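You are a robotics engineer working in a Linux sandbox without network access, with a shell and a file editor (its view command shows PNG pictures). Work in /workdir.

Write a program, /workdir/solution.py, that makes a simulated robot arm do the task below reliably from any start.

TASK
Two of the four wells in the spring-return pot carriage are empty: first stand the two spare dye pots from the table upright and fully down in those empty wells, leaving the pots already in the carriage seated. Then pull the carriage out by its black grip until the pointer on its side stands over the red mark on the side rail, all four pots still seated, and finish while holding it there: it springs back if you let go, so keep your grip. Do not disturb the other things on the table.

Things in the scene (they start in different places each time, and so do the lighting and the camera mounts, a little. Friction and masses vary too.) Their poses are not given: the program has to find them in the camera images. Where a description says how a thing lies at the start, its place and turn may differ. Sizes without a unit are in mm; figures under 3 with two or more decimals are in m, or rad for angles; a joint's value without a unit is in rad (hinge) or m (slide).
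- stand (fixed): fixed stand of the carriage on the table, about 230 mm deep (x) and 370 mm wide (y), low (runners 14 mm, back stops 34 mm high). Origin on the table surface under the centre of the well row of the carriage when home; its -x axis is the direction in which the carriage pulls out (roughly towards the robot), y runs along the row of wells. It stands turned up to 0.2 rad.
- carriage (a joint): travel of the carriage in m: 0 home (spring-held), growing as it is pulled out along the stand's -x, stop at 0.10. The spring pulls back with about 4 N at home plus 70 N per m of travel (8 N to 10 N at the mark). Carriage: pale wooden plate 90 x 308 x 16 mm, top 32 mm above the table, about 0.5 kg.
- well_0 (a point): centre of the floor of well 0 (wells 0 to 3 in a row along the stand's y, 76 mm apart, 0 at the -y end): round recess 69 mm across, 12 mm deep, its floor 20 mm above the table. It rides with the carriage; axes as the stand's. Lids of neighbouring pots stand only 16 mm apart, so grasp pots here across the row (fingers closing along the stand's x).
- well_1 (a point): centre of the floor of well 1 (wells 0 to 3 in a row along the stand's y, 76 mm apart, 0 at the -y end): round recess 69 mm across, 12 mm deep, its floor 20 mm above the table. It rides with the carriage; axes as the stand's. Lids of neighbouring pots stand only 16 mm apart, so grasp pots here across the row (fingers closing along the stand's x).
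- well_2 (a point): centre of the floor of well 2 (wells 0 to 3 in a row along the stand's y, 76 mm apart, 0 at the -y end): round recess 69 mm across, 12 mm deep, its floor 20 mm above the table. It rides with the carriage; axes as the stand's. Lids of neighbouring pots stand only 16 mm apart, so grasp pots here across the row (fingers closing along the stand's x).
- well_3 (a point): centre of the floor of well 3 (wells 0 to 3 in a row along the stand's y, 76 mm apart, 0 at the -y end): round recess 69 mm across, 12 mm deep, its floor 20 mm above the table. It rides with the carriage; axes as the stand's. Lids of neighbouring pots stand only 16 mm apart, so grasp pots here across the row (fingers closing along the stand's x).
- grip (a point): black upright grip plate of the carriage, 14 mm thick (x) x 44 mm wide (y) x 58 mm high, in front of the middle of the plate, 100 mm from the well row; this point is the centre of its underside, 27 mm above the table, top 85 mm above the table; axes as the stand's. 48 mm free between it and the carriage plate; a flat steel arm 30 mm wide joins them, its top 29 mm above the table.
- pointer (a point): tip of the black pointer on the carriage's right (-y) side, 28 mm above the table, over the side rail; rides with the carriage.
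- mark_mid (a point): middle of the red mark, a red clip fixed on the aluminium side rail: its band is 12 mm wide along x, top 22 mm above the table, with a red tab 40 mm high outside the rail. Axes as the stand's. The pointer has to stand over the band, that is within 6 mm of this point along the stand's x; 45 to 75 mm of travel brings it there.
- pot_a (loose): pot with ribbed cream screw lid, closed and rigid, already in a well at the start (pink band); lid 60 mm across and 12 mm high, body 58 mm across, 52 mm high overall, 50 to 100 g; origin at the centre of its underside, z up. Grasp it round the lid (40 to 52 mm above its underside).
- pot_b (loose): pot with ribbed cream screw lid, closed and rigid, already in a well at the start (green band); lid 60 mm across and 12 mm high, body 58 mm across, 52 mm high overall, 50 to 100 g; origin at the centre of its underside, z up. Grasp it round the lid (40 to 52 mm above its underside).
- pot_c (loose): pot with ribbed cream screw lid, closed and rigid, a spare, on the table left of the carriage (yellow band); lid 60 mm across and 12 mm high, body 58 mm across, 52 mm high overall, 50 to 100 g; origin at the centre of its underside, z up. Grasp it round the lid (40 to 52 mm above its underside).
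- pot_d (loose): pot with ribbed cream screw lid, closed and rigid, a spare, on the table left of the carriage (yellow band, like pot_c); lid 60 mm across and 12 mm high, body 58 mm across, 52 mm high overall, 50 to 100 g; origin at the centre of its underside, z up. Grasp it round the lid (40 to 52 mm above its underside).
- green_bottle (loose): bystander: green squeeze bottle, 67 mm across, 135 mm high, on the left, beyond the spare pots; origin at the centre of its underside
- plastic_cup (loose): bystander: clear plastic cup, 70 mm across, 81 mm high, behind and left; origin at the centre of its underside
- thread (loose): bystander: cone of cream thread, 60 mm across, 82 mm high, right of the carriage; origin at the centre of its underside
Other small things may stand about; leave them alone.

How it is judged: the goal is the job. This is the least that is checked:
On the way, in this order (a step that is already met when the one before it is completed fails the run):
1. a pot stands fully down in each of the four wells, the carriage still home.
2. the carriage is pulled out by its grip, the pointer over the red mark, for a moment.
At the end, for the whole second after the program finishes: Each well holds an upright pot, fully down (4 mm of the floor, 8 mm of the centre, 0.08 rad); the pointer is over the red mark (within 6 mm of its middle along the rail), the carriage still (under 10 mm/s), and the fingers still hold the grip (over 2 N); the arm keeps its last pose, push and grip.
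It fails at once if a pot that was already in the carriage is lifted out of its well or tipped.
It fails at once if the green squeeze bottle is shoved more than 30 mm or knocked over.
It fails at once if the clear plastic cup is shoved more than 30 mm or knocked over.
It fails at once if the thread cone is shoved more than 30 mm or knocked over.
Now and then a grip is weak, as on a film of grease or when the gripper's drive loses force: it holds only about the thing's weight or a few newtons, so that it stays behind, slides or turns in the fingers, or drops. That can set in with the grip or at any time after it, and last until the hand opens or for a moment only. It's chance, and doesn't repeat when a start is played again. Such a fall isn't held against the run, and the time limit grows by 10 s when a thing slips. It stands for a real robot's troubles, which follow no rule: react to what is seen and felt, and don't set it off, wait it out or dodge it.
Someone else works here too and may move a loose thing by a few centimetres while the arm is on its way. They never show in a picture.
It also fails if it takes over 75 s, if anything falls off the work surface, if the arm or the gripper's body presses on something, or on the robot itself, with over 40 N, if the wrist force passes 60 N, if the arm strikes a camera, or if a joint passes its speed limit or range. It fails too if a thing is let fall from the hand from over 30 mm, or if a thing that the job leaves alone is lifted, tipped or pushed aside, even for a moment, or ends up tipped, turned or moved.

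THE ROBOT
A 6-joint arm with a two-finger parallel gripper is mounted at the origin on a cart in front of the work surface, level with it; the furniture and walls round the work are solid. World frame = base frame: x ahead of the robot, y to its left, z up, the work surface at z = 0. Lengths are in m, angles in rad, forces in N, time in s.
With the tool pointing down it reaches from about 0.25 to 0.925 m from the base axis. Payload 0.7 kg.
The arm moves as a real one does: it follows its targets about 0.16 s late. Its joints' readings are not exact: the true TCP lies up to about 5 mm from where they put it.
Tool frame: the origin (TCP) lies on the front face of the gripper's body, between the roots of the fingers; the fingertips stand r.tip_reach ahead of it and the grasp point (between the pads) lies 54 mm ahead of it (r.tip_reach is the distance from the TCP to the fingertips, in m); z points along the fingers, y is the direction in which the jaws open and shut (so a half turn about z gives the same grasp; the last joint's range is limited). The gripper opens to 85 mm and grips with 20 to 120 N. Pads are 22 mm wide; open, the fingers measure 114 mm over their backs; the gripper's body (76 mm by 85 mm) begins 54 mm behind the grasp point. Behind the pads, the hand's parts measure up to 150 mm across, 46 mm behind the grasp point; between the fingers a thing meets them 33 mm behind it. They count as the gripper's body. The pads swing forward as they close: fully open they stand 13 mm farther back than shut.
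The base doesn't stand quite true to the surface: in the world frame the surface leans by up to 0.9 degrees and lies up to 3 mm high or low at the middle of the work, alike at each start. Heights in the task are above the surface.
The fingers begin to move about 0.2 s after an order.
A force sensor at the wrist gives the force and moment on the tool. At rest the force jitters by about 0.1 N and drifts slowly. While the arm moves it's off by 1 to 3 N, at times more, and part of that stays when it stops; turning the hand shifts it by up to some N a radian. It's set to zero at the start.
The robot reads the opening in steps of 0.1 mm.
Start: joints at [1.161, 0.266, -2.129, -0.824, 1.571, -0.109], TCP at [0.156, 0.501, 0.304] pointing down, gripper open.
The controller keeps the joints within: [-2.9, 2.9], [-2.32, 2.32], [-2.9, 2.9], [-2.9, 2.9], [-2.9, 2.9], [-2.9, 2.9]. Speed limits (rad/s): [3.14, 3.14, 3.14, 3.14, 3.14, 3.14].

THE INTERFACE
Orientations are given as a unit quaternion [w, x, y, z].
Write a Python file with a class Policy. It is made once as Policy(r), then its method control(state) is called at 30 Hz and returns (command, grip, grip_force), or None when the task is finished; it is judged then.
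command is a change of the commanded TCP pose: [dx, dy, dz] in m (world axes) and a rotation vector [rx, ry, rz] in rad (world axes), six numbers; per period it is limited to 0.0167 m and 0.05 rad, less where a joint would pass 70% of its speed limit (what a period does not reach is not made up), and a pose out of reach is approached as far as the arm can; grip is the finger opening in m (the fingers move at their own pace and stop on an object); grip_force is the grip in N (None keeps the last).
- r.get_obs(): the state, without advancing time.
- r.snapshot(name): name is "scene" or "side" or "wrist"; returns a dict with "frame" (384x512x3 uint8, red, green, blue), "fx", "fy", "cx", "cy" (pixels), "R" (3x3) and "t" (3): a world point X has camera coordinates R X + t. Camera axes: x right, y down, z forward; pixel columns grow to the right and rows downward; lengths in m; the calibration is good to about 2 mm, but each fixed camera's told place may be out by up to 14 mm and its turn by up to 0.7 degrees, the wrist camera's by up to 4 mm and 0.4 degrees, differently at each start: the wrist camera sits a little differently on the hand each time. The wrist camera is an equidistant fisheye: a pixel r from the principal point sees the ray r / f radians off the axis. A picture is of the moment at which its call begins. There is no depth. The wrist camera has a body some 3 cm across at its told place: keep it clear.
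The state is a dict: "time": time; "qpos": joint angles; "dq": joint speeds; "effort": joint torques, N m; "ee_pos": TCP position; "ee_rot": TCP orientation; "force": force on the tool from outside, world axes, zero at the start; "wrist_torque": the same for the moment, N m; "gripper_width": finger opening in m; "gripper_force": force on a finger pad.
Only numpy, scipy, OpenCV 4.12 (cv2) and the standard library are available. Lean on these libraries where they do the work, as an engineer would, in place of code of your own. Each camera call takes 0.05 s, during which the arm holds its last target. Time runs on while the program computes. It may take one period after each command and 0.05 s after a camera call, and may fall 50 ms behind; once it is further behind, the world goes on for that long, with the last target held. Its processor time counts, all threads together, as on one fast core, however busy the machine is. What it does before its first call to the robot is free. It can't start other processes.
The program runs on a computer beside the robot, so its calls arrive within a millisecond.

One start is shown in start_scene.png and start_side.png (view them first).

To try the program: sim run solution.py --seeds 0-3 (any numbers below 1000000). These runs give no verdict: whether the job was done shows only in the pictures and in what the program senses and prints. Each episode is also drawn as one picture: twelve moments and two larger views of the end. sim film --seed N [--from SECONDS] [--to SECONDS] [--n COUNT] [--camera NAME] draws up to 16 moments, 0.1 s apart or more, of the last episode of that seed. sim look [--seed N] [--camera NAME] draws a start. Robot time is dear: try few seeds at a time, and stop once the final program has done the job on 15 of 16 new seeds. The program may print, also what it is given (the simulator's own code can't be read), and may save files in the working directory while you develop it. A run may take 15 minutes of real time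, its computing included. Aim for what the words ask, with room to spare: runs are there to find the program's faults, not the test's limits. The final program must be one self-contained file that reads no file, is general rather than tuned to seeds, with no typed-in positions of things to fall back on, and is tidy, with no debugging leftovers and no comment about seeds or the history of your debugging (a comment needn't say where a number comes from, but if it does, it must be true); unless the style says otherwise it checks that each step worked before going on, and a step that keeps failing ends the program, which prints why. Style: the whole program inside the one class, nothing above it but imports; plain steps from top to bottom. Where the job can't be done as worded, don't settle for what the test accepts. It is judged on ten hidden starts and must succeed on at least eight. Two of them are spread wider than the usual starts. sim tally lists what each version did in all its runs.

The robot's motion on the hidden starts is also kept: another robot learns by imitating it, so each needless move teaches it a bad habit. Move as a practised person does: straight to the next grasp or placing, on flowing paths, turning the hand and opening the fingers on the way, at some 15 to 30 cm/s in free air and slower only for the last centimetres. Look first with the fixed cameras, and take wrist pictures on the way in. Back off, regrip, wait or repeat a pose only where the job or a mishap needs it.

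View /workdir/start_scene.png

View /workdir/start_side.png

```bash
cd /workdir; ls -la; sim --help; sim run --help; sim look --help; sim film --help; nproc; python3 -c "import sys;print(sys.version)"; python3 -m pip list 2>/dev/null
```

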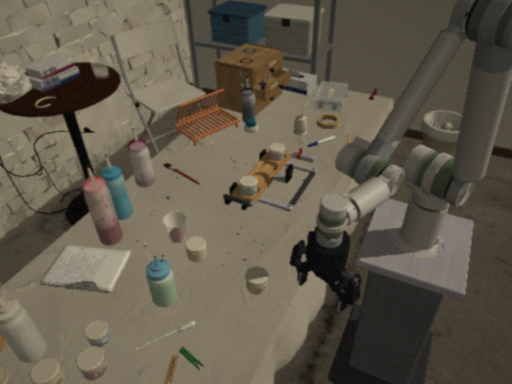

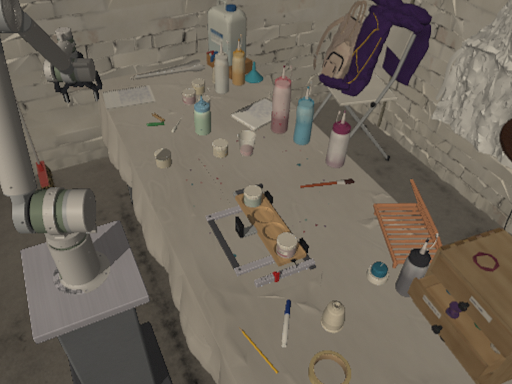

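```text
total 572
drwxr-xr-x  3 agent agent   4096 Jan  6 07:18 .
drwxr-xr-x 23 root  root    4096 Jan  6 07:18 ..
drwxr-xr-x  2 agent agent   4096 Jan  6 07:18 pics
-rw-r--r--  1 agent agent 308988 Jan  1  1970 start_scene.png
-rw-r--r--  1 agent agent 260744 Jan  1  1970 start_side.png
usage: sim [-h] {run,look,film,tally} ...

positional arguments:
  {run,look,film,tally}

options:
  -h, --help            show this help message and exit
usage: sim run [-h] [--seeds SEEDS] [--film] program

positional arguments:
  program

options:
  -h, --help     show this help message and exit
  --seeds SEEDS
  --film
usage: sim look [-h] [--seed SEED] [--camera CAMERA]

options:
  -h, --help       show this help message and exit
  --seed SEED
  --camera CAMERA
usage: sim film [-h] [--seed SEED] [--from START] [--to STOP] [--n N]
                [--camera CAMERA]

options:
  -h, --help       show this help message and exit
  --seed SEED
  --from START
  --to STOP
  --n N
  --camera CAMERA
4
3.13.15 (main, Aug  5 2026, 12:25:43) [GCC 15.3.0]
```

```bash
cd /workdir; mkdir -p data dev; cat > dev/probe0.py <<'E'
import numpy as np, cv2, pickle, os, time
class Policy:
    def __init__(s,r):
        s.r=r
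        print([a for a in dir(r) if not a.startswith('_')], r.tip_reach)
        o=r.get_obs(); print(o)
        d={n:r.snapshot(n) for n in ('scene','side','wrist')}
        d['obs']=o
        k=len(os.listdir('/workdir/data'))
        for n in ('scene','side','wrist'):
            print(n,{a:b for a,b in d[n].items() if a!='frame'}, -np.array(d[n]['R']).T@d[n]['t'])
        pickle.dump(d,open('/workdir/data/start_%d.pkl'%(time.time()*1000%1e9),'wb'))
    def control(s,st):
        return None
E
time sim run dev/probe0.py --seeds 0; ls data pics; python3 -c "import cv2,scipy,numpy;print(cv2.__version__,scipy.__version__,numpy.__version__)"; python3 -c "import matplotlib"; sim tally
```

```text
seed 0: ran (1.45 s)
  peaks (forces smoothed over 0.04 s; joint_speed as a share of its limit): {'wrist_N': 0.02, 'joint_speed': 0.0}
  printed:
    ['IKError', 'get_obs', 'snapshot', 'tip_reach'] 0.0726
    {'time': 0.0, 'qpos': array([ 1.16088309,  0.26619975, -2.12904011, -0.82312928,  1.57079866,
           -0.10914018]), 'dq': array([ 0.00121858, -0.00055888, -0.00197257, -0.00050838, -0.00121629,
            0.00022028]), 'effort': array([ 5.31720985e-02, -2.15950706e+01,  9.23069270e+00, -2.53346281e+00,
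            8.12227366e-04,  3.89876316e-03]), 'ee_pos': array([0.15547328, 0.50122605, 0.30340373]), 'ee_rot': array([ 3.28849058e-04,  8.05064622e-01,  5.93186752e-01, -5.68926361e-04]), 'force': array([0., 0., 0.]), 'wrist_torque': array([-5.90618834e-05, -8.31019568e-04,  5.02692379e-04]), 'gripper_force': 0.0, 'gripper_width': 0.085371}
    scene {'fx': 419.0037488838283, 'fy': 419.0037488838283, 'cx': 258.77726795651466, 'cy': 185.51599745929238, 'R': array([[-0.90734876, -0.41996997, -0.01853253],
           [-0.24709143,  0.5684715 , -0.78472032],
           [ 0.34009419, -0.70743578, -0.61957289]]), 't': array([0.47172251, 0.14259   , 1.26872914])} [0.03176219 1.01459533 0.90670566]
    side {'fx': 440.0176149228934, 'fy': 440.0176149228934, 'cx': 244.780481755606, 'cy': 191.8953620492988, 'R': array([[ 0.88525451, -0.46464213, -0.02078807],
           [-0.33039661, -0.59676922, -0.73123496],
           [ 0.32735689,  0.65419736, -0.68180883]]), 't': array([-0.44717908,  0.22600164,  1.2512805 ])} [ 0.06092217 -0.89149181  1.00909841]
    wrist {'fx': 297.3186396354542, 'fy': 297.3186396354542, 'cx': 253.60852086871, 'cy': 198.83976516115442, 'R': array([[ 0.95466172, -0.29769089, -0.00106538],
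           [-0.28437347, -0.91300104,  0.29250784],
           [-0.08804961, -0.27894308, -0.95626253]]), 't': array([0.00570991, 0.46364049, 0.5324342 ])} [0.17327664 0.57352287 0.37353448]
1 run
data:
start_219952180.pkl

pics:
4.12.0 1.16.1 2.3.5
version 1, dev/probe0.py: 1 runs, on seeds 0; peak wrist force 0 N, highest fall 0 mm, largest shift of a thing to be left alone 0 mm
The program as it stands hasn't run.

real	0m4.996s
user	0m0.025s
sys	0m0.004s
Traceback (most recent call last):
  File "<string>", line 1, in <module>
    import matplotlib
ModuleNotFoundError: No module named 'matplotlib'
```

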